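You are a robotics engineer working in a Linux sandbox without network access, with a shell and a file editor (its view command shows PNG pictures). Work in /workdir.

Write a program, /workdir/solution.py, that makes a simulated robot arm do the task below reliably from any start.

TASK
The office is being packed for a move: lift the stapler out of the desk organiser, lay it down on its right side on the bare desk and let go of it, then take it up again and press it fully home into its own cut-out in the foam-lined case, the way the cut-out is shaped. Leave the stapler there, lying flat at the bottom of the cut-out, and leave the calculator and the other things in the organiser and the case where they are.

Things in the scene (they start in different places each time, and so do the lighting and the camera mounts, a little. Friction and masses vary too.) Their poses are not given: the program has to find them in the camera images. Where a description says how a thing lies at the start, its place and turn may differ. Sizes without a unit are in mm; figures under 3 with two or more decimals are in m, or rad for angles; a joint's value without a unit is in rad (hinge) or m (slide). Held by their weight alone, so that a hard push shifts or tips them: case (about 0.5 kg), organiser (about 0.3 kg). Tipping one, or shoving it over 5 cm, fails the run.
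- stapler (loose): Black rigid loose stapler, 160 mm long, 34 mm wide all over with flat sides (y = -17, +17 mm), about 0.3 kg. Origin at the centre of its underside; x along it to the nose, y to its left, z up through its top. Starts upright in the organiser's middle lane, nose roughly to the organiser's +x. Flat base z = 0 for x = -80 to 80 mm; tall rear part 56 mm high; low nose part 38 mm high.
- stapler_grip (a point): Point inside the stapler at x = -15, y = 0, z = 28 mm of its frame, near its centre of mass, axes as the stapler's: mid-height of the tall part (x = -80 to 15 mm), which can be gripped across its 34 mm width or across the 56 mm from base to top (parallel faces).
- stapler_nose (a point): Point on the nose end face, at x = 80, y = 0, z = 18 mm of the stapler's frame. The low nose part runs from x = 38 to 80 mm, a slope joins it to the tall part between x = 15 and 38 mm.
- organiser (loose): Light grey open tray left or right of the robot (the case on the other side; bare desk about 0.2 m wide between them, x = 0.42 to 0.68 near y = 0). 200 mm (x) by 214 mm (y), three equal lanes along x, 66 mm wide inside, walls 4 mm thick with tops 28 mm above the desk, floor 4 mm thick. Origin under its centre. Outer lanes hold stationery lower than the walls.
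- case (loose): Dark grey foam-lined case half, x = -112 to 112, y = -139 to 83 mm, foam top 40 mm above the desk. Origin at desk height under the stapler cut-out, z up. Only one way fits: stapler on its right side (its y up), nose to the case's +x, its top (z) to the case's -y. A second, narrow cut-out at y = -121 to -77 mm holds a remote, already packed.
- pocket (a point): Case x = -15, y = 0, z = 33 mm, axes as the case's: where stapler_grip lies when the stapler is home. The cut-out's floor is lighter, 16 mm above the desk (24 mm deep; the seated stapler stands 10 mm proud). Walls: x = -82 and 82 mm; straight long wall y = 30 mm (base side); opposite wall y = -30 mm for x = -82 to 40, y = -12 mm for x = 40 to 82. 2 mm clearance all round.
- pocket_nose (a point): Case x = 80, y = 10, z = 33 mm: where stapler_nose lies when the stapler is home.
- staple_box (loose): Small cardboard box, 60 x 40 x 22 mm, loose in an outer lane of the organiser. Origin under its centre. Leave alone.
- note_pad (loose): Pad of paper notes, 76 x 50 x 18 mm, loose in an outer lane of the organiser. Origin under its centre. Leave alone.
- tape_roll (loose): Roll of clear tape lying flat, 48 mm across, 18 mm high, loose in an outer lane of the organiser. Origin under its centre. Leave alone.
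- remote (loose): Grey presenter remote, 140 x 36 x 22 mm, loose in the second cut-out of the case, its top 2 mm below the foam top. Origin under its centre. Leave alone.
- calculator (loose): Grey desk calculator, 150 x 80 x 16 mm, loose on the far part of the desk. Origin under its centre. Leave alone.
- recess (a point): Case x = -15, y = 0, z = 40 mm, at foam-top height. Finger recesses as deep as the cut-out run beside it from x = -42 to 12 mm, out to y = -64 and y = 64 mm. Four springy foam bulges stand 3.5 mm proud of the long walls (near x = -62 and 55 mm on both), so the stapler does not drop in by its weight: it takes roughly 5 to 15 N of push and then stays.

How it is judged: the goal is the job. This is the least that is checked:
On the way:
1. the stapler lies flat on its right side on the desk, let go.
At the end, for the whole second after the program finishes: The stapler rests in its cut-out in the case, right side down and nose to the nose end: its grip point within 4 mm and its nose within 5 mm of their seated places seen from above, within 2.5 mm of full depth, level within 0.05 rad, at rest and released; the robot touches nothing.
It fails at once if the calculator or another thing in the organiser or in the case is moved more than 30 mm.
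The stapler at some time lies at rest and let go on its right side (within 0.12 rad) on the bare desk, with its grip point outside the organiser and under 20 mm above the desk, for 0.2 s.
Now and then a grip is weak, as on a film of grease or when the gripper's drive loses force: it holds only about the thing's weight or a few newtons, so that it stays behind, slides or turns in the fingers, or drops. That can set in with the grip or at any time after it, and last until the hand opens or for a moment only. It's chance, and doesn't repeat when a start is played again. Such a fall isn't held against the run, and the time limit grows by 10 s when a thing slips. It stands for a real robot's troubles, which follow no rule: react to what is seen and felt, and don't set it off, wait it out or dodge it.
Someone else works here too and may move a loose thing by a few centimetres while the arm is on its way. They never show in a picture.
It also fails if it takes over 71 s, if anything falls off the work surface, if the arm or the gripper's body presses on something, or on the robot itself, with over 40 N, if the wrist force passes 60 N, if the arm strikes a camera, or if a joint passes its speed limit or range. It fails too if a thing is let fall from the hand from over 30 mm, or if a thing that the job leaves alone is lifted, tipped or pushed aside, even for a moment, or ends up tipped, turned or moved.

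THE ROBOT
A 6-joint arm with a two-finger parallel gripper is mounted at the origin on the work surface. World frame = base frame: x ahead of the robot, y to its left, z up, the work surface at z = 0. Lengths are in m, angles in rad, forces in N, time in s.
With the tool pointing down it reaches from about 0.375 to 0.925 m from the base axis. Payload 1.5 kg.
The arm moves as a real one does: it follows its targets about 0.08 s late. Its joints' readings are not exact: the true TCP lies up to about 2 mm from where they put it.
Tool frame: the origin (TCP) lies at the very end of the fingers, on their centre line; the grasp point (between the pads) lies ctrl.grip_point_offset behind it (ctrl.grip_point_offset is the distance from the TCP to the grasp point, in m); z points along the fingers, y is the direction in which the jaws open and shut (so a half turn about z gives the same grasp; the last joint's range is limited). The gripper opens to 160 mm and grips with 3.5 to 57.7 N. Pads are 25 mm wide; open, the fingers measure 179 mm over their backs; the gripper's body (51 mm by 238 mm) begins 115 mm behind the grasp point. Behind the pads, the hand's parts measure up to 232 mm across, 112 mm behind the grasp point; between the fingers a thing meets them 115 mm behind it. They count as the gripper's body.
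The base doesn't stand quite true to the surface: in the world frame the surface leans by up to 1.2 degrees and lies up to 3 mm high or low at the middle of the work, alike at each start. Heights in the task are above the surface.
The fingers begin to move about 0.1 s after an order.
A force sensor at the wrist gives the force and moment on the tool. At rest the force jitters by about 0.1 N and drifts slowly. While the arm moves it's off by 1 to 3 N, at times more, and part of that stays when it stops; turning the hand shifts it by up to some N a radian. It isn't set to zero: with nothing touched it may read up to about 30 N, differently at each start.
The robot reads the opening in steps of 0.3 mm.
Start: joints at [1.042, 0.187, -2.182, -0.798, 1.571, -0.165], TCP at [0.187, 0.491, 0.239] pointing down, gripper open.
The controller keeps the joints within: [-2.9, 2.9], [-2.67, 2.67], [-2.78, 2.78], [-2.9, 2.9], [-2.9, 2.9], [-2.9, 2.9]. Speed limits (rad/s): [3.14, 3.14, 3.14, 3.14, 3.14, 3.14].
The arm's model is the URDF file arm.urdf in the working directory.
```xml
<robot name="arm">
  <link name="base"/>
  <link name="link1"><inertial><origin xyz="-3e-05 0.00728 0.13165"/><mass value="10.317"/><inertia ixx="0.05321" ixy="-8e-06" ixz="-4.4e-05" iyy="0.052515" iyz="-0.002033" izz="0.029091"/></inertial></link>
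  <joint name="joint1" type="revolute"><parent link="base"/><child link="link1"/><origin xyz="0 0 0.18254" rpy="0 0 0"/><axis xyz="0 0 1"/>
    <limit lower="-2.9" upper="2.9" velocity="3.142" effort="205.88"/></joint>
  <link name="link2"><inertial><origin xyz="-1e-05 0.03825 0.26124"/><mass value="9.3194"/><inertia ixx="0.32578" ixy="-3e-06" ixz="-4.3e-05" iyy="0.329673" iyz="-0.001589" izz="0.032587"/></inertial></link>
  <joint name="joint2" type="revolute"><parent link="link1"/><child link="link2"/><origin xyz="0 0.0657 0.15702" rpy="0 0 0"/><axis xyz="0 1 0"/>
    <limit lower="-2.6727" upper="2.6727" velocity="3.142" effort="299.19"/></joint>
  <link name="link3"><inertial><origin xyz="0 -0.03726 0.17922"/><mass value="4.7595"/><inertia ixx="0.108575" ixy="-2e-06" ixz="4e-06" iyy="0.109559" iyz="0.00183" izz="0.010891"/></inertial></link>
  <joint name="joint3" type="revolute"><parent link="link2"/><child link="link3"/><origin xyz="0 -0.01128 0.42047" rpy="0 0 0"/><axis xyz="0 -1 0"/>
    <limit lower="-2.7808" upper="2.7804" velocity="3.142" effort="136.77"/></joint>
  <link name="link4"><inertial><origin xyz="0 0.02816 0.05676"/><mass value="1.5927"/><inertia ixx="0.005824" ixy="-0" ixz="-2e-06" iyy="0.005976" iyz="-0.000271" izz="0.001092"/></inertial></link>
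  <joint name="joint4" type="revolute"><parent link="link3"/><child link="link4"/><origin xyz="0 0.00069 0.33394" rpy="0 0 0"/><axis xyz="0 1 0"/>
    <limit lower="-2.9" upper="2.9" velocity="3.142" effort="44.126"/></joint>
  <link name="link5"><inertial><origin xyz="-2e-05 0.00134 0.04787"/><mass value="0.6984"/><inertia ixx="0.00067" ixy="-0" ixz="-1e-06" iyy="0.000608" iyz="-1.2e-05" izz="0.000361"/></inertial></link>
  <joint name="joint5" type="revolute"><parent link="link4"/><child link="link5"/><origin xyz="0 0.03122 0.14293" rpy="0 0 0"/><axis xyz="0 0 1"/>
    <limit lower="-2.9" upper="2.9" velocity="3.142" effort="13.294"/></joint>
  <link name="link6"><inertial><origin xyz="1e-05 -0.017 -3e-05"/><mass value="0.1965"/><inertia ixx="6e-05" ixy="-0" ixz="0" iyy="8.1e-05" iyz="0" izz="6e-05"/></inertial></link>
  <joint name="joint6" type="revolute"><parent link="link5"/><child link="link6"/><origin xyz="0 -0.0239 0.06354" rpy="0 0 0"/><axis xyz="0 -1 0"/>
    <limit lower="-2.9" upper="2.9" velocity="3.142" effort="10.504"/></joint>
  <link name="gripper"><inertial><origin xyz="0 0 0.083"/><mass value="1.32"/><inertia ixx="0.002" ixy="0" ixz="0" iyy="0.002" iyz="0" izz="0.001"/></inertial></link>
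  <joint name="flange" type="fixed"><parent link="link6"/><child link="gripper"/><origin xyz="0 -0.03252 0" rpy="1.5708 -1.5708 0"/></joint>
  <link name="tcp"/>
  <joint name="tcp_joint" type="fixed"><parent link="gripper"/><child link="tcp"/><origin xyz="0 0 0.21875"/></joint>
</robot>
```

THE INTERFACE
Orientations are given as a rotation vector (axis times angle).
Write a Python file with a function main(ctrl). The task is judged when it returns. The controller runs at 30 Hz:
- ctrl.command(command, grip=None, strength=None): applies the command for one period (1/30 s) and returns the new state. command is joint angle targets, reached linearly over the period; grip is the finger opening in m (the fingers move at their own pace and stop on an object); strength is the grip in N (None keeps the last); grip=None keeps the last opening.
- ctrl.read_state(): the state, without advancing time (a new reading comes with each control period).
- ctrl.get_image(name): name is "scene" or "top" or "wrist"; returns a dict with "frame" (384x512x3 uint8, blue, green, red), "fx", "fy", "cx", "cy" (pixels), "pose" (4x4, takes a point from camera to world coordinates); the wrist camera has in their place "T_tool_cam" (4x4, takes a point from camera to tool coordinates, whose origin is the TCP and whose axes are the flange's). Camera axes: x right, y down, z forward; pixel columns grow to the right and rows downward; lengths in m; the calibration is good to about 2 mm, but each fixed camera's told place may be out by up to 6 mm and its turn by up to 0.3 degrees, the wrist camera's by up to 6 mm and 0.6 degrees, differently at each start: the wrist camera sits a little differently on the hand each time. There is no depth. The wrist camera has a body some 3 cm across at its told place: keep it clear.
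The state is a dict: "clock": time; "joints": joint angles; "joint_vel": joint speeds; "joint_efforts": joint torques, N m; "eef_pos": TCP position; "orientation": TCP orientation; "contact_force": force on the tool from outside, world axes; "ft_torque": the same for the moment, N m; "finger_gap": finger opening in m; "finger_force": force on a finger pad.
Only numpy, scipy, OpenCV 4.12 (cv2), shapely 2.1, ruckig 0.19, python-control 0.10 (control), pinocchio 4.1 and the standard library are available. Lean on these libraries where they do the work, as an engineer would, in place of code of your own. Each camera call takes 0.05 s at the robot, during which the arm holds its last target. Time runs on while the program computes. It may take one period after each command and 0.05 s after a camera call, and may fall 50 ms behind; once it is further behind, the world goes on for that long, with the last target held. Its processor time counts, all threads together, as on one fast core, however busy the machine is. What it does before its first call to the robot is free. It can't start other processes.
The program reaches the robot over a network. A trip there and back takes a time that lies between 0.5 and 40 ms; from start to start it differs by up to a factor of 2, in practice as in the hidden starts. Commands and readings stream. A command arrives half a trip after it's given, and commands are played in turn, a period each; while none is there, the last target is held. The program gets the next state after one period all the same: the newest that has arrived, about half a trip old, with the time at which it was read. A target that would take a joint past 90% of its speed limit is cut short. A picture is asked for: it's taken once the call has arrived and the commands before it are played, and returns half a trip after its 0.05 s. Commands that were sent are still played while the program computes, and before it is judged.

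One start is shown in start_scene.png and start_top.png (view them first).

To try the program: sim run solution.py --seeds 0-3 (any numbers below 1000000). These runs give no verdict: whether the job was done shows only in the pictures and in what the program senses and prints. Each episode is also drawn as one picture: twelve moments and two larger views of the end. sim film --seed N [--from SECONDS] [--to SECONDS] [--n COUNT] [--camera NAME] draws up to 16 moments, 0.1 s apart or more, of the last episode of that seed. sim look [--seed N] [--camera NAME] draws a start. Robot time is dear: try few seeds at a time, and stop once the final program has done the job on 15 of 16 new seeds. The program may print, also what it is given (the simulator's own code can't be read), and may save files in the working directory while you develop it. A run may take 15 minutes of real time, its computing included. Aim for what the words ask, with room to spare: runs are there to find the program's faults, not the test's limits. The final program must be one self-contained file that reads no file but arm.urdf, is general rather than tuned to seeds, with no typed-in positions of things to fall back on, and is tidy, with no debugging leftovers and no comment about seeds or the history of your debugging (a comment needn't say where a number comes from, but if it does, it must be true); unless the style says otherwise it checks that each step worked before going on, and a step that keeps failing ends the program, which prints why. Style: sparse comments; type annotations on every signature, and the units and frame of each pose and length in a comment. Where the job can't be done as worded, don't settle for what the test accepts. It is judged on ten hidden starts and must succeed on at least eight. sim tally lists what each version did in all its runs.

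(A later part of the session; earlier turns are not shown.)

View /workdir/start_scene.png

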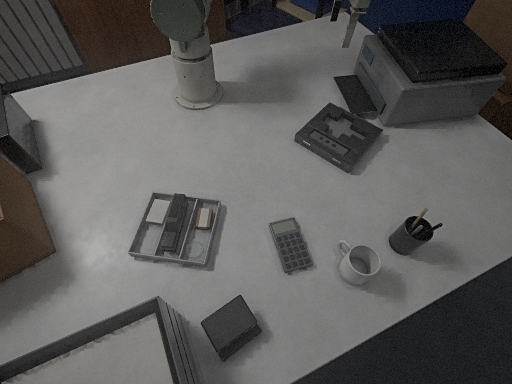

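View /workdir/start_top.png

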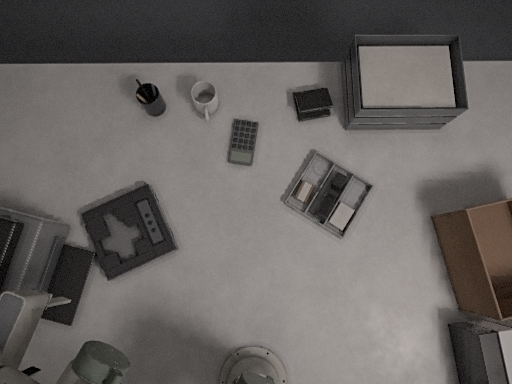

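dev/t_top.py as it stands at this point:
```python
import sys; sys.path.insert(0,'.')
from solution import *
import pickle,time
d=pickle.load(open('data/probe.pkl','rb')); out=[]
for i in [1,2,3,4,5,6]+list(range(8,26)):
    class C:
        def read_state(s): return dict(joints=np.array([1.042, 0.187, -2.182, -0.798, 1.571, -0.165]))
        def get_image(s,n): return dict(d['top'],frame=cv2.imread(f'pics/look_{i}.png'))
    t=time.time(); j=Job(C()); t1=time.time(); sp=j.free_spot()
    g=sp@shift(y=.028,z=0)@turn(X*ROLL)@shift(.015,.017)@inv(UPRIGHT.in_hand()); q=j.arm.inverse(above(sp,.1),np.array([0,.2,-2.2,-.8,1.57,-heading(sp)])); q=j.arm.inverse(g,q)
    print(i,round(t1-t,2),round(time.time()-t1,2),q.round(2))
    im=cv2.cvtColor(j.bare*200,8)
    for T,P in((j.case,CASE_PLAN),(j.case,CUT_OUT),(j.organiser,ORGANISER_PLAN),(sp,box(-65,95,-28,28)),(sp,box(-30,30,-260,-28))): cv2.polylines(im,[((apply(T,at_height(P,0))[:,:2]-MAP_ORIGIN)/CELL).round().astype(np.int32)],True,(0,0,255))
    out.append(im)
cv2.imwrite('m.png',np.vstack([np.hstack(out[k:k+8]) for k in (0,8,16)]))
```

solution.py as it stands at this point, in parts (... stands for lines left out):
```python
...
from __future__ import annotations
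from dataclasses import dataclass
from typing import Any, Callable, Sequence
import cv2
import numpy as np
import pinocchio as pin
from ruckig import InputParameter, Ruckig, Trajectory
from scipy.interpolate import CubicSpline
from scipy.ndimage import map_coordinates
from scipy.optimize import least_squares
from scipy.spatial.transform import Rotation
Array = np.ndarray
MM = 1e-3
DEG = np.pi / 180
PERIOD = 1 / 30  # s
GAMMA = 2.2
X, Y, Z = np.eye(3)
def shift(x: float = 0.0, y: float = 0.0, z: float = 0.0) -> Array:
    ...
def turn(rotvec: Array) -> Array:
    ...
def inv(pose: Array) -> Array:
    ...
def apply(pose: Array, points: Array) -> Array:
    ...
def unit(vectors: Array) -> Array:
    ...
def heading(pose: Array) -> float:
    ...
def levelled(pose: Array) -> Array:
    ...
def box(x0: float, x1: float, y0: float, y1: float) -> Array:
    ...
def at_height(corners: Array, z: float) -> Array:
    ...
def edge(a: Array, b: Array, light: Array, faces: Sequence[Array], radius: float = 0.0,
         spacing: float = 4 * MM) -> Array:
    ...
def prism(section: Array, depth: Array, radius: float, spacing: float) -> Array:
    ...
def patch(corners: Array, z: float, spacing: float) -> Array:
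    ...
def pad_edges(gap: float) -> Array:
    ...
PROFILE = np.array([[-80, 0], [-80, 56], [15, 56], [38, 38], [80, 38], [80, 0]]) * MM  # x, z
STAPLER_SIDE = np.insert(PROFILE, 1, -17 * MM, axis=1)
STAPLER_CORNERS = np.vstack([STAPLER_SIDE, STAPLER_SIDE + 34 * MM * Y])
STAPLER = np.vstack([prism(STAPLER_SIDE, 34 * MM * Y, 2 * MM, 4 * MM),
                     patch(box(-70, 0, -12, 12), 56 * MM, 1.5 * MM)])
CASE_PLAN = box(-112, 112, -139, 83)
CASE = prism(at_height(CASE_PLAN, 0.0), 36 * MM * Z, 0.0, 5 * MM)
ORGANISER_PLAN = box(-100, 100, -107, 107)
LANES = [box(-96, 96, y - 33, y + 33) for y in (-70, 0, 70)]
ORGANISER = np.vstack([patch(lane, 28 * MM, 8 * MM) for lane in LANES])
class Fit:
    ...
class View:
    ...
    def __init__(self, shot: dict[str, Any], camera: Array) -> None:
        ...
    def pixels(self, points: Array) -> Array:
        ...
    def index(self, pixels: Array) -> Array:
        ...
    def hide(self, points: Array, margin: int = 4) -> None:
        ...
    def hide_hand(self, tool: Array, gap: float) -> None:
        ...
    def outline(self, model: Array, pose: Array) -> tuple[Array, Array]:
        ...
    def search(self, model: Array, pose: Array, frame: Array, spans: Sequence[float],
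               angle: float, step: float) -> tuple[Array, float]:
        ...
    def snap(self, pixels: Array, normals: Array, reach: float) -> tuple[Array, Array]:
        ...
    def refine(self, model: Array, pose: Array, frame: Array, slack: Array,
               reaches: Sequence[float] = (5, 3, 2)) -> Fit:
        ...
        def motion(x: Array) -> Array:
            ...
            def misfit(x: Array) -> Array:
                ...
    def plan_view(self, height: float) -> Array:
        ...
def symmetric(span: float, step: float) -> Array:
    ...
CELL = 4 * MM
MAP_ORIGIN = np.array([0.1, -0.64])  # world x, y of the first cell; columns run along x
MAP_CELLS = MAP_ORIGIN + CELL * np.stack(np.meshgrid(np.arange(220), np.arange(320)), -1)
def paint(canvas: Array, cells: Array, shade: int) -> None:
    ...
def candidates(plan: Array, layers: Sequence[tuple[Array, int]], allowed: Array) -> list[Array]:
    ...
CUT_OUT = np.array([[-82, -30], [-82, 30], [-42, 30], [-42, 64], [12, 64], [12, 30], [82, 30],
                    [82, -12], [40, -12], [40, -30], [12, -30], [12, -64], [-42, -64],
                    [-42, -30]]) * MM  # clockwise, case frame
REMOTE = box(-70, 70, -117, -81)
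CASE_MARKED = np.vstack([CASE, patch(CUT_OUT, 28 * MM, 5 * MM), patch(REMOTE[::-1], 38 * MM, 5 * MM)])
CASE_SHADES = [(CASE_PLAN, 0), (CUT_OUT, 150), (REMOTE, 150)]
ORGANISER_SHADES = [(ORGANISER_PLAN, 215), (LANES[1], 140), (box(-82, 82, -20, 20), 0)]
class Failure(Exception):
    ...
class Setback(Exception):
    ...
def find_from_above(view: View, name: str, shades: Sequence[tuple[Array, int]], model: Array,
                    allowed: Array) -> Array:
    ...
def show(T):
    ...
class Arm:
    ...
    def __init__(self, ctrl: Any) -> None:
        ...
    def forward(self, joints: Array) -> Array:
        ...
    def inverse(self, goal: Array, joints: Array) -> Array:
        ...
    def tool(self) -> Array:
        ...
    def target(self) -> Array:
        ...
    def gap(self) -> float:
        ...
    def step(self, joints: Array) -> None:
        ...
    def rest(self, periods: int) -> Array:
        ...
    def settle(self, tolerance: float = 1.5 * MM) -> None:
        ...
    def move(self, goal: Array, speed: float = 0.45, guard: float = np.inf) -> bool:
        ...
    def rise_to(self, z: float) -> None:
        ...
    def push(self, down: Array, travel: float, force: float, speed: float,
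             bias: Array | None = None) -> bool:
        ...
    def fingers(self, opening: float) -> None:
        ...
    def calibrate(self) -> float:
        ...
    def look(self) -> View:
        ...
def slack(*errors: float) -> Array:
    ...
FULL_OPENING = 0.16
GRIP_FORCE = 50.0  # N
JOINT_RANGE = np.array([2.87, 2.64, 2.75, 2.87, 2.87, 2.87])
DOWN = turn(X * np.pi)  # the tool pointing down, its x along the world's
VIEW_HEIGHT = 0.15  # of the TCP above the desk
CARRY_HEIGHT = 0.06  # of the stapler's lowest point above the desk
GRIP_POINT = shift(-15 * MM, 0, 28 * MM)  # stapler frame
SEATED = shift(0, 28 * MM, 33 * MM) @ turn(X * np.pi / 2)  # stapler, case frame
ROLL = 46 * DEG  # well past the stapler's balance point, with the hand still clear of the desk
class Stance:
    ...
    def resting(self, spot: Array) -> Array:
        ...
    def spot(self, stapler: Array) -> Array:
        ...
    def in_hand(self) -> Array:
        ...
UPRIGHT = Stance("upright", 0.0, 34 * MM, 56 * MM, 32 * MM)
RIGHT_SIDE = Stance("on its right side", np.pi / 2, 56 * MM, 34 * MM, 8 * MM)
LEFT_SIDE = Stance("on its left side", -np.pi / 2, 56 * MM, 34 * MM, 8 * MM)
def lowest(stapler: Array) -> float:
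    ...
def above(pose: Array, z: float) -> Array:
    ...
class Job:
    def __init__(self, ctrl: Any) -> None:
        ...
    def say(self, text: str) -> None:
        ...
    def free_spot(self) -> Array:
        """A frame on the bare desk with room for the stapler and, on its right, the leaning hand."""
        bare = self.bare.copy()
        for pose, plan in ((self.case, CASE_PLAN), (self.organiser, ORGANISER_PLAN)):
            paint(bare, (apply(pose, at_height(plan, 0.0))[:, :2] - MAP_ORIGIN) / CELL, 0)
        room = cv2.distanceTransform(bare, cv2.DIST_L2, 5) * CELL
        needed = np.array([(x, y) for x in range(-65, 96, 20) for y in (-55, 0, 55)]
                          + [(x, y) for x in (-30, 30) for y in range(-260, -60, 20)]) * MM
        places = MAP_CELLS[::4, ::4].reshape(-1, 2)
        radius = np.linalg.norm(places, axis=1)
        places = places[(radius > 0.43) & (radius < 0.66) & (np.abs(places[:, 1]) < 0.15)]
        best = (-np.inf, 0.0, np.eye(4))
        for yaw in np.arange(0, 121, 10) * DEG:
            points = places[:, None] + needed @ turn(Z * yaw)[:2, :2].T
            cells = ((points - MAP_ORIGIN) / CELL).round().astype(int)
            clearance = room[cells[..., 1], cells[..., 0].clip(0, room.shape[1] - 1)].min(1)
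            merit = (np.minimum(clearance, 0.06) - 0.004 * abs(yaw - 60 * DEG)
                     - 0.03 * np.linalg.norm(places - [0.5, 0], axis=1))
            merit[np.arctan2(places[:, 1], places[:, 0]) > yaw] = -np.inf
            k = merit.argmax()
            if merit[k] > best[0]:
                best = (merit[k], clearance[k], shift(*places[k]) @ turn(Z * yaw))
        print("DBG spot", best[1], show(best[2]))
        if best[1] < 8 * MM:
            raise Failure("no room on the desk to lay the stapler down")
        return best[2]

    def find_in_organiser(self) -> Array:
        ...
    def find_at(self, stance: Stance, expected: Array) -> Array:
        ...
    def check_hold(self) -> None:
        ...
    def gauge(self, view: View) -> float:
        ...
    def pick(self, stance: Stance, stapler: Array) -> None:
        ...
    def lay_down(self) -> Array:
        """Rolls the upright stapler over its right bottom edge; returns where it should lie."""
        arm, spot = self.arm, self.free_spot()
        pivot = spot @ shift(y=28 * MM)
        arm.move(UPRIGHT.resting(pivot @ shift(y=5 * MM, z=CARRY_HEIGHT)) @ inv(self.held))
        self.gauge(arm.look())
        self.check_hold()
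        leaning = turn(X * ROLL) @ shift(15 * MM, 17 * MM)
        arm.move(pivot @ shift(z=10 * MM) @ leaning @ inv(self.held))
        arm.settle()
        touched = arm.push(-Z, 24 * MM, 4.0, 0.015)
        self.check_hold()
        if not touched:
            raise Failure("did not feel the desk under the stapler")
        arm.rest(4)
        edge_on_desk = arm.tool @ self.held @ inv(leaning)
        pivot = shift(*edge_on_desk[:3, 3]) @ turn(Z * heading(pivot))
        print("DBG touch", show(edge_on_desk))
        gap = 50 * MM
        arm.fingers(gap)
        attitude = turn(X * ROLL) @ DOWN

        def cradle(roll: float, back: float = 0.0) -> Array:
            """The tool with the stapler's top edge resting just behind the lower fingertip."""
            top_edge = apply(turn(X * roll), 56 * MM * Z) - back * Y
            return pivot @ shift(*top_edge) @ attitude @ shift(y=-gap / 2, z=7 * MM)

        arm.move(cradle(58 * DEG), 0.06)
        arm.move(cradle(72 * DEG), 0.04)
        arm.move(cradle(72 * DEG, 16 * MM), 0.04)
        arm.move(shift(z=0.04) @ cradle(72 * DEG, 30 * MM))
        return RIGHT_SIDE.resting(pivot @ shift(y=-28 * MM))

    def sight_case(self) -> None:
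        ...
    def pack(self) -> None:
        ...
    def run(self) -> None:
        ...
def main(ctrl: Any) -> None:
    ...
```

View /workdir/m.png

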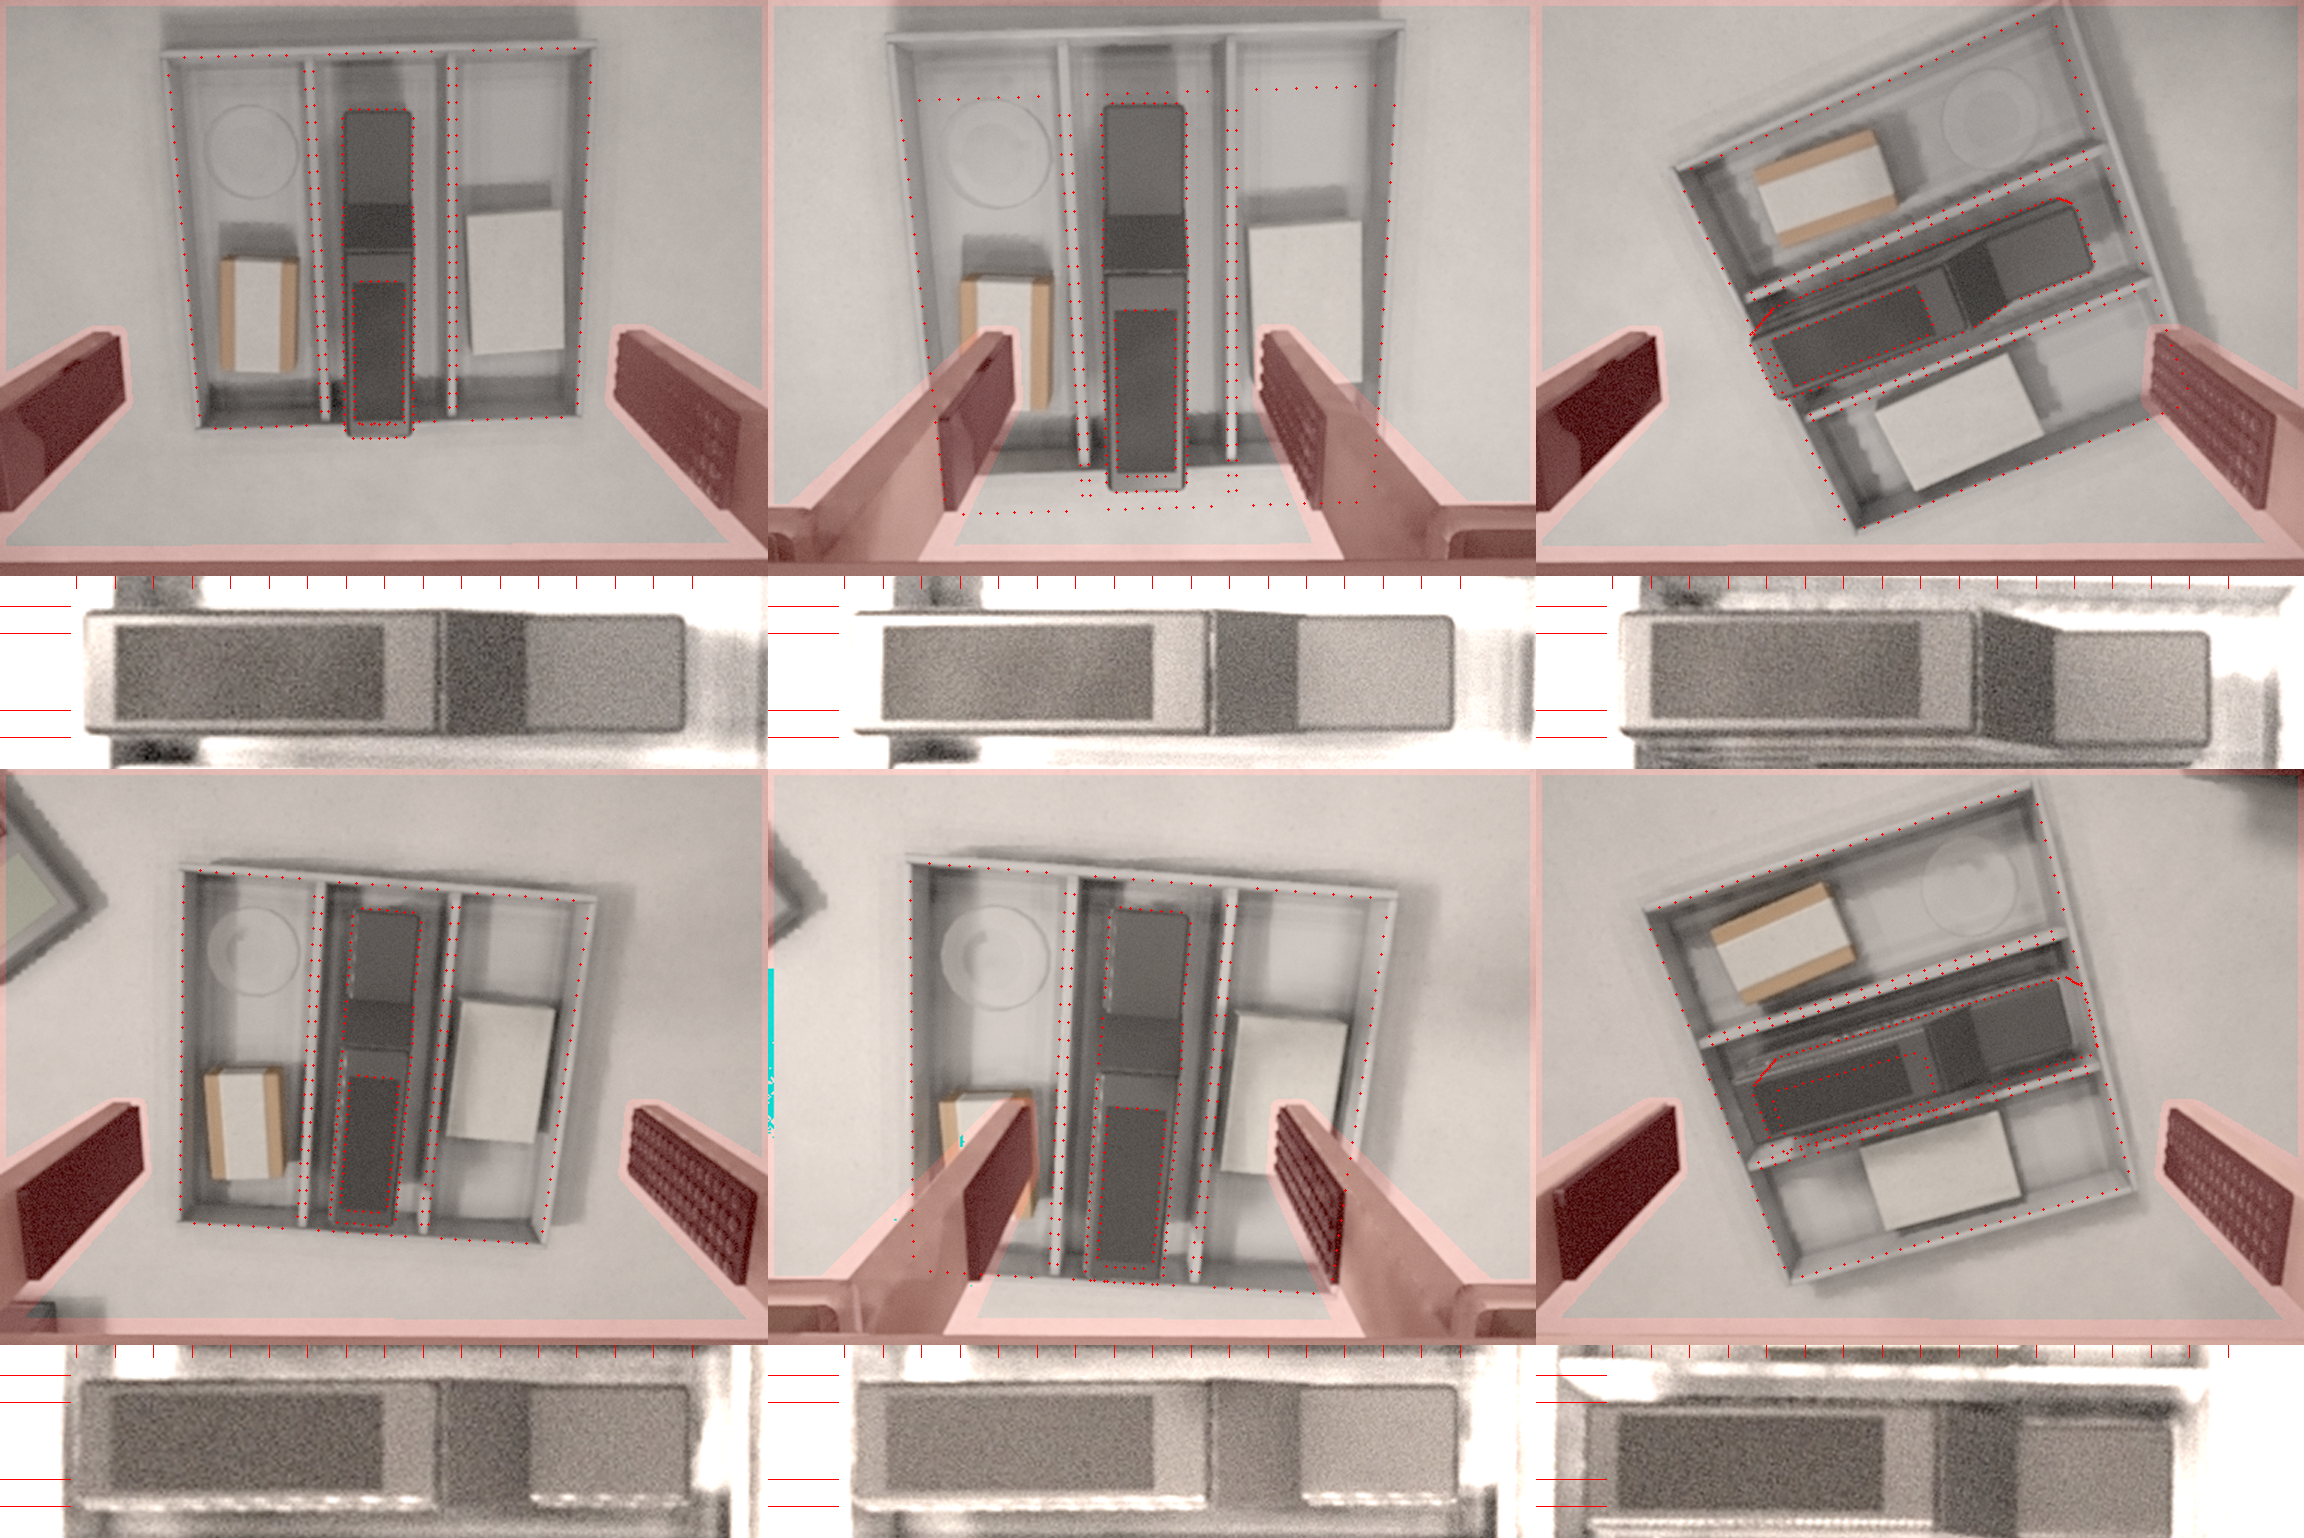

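```bash
cd /workdir; python3 - <<'E'
s=open('dev/task.py').read()
s=s.replace("range(-260, -60, 20)","range(-190, -60, 20)").replace("for y in (-55, 0, 55)]\n","for y in (-35, 0, 35)]\n                          + [(0, 60)]\n").replace("radius > 0.43","radius > 0.41").replace("np.arange(0, 121, 10)","np.arange(0, 141, 10)").replace("< 0.15)]","< 0.2)]")
s=s.replace("UPRIGHT.resting(pivot @ shift(y=5 * MM, z=CARRY_HEIGHT))","UPRIGHT.resting(spot @ shift(z=CARRY_HEIGHT))")
s=s.replace('''        attitude = turn(X * ROLL) @ DOWN

        def cradle(roll: float, back: float = 0.0)''','''
        def cradle(roll: float, lean: float, back: float = 0.0)''').replace("@ attitude @","@ turn(X * lean) @ DOWN @")
s=s.replace("cradle(58 * DEG)","cradle(58 * DEG, 42 * DEG)").replace("cradle(72 * DEG","cradle(72 * DEG, 37 * DEG")
open('dev/task.py','w').write(s)
E
sed -i 's/-260,-28/-190,-28/' dev/t_top.py; cat dev/vision.py dev/task.py > solution.py; python3 dev/t_top.py | sed 's/DBG//; s/0.0, 0.0, 0.0, //; s/\(0\.[0-9][0-9][0-9]\)[0-9]*/\1/' | paste - - - - | cut -c1-330
```

View /workdir/m.png

```text
 case [596.0, -200.0, 22.0] 0.810	 organiser [606.8, 252.2, 147.0] 0.474	 spot 0.055 [420.0, 32.0, 80.0]	1 0.56 0.01 [-0.14  0.71 -1.88 -0.22  1.59 -1.55]
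 case [444.1, 215.8, -22.0] 0.753	 organiser [564.9, -196.1, -25.0] 0.623	 spot 0.019 [628.0, 96.0, 90.0]	2 0.53 0.01 [ 0.01  1.09 -0.98  0.31  1.58 -1.56]
 case [538.5, -360.0, 2.0] 0.757	 organiser [492.5, 256.4, 143.0] 0.487	 spot 0.062 [500.0, -32.0, 40.0]	3 0.53 0.01 [-0.41  0.77 -1.77 -0.22  1.9  -1.23]
 case [541.7, 253.1, -25.0] 0.776	 organiser [505.7, -240.4, -38.0] 0.450	 spot 0.034 [420.0, -16.0, 90.0]	4 0.53 0.01 [-0.17  0.71 -1.88 -0.22  1.45 -1.69]
 case [394.9, -238.0, -12.0] 0.771	 organiser [574.9, 256.2, 155.0] 0.508	 spot 0.059 [468.0, -16.0, 60.0]	5 0.55 0.01 [-0.31  0.76 -1.76 -0.16  1.73 -1.42]
 case [533.1, 278.0, -8.0] 0.834	 organiser [459.0, -220.5, 0.0] 0.426	 spot 0.033 [420.0, 0.0, 80.0]	6 0.52 0.01 [-0.2   0.71 -1.88 -0.22  1.55 -1.59]
 case [416.0, -200.0, -17.0] 0.791	 organiser [460.5, 283.3, 10.0] 0.592	 spot 0.051 [516.0, 32.0, 40.0]	8 0.53 0.01 [-0.3   0.78 -1.78 -0.27  1.97 -1.15]
 case [584.0, 280.0, 12.0] 0.752	 organiser [552.5, -275.3, 173.0] 0.585	 spot 0.040 [420.0, -16.0, 70.0]	9 0.53 0.01 [-0.28  0.71 -1.89 -0.23  1.62 -1.52]
 case [600.2, -184.3, 15.0] 0.791	 organiser [524.9, 207.5, -148.0] 0.440	 spot 0.028 [420.0, -32.0, 100.0]	10 0.54 0.01 [-0.15  0.71 -1.89 -0.26  1.34 -1.8 ]
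 case [592.9, 294.3, -20.0] 0.768	 organiser [449.9, -348.8, -162.0] 0.520	 spot 0.060 [468.0, -16.0, 50.0]	11 0.54 0.01 [-0.35  0.74 -1.82 -0.22  1.82 -1.33]
 case [515.6, 232.5, -25.0] 0.718	 organiser [377.7, -378.9, 158.0] 0.585	 spot 0.061 [452.0, -80.0, 60.0]	12 0.54 0.01 [-0.41  0.76 -1.77 -0.15  1.65 -1.49]
 case [409.4, -191.0, -18.0] 0.639	 organiser [617.3, 278.7, 135.0] 0.540	 spot 0.059 [420.0, 80.0, 60.0]	13 0.54 0.01 [-0.17  0.69 -1.97 -0.31  1.82 -1.32]
 case [411.1, -242.2, -13.0] 0.764	 organiser [535.5, 321.6, 162.0] 0.397	 spot 0.068 [452.0, 0.0, 60.0]	14 0.54 0.01 [-0.29  0.73 -1.83 -0.2   1.74 -1.41]
 case [513.3, -280.8, 17.0] 0.748	 organiser [541.2, 198.7, 17.0] 0.593	 spot 0.049 [404.0, -80.0, 100.0]	15 0.59 0.01 [-0.23  0.7  -1.95 -0.32  1.28 -1.86]
 case [481.1, 350.3, -25.0] 0.771	 organiser [473.9, -375.0, -25.0] 0.407	 spot 0.069 [468.0, 0.0, 60.0]	16 0.58 0.01 [-0.28  0.76 -1.78 -0.17  1.74 -1.4 ]
 case [456.4, -385.5, -8.0] 0.651	 organiser [495.3, 228.3, 25.0] 0.605	 spot 0.061 [500.0, -32.0, 40.0]	17 0.56 0.01 [-0.41  0.77 -1.77 -0.22  1.9  -1.23]
 case [562.4, 273.4, -8.0] 0.785	 organiser [546.1, -311.2, -158.0] 0.575	 spot 0.060 [420.0, -48.0, 80.0]	18 0.55 0.01 [-0.28  0.72 -1.86 -0.21  1.5  -1.64]
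 case [572.5, -334.1, -25.0] 0.780	 organiser [475.3, 359.5, -175.0] 0.603	 spot 0.059 [484.0, 0.0, 60.0]	19 0.55 0.01 [-0.27  0.78 -1.72 -0.14  1.75 -1.4 ]
 case [390.9, -226.3, -22.0] 0.591	 organiser [527.1, 252.1, -25.0] 0.521	 spot 0.056 [548.0, -32.0, 40.0]	20 0.55 0.01 [-0.38  0.84 -1.6  -0.13  1.92 -1.21]
 case [496.0, -273.0, -2.0] 0.660	 organiser [478.4, 197.8, -173.0] 0.615	 spot 0.046 [580.0, -48.0, 140.0]	21 0.56 0.01 [ 0.01  0.88 -1.61 -0.33  0.99 -2.26]
 case [454.6, 351.0, -20.0] 0.640	 organiser [579.5, -126.0, -2.0] 0.536	 spot 0.016 [420.0, 64.0, 110.0]	22 0.54 0.01 [ 0.07  0.72 -1.87 -0.24  1.37 -1.77]
 case [508.2, -250.5, 7.0] 0.821	 organiser [526.6, 356.0, 47.0] 0.547	 spot 0.060 [436.0, 48.0, 60.0]	23 0.54 0.01 [-0.22  0.71 -1.91 -0.26  1.79 -1.35]
 case [510.3, 327.1, -22.0] 0.786	 organiser [550.1, -302.0, -27.0] 0.361	 spot 0.061 [468.0, -16.0, 60.0]	24 0.56 0.01 [-0.31  0.76 -1.76 -0.16  1.73 -1.42]
 case [585.0, -221.5, -2.0] 0.793	 organiser [481.4, 182.9, -52.0] 0.518	 spot 0.019 [564.0, -32.0, 70.0]	25 0.55 0.01 [-0.24  0.93 -1.35  0.09  1.65 -1.5 ]
```

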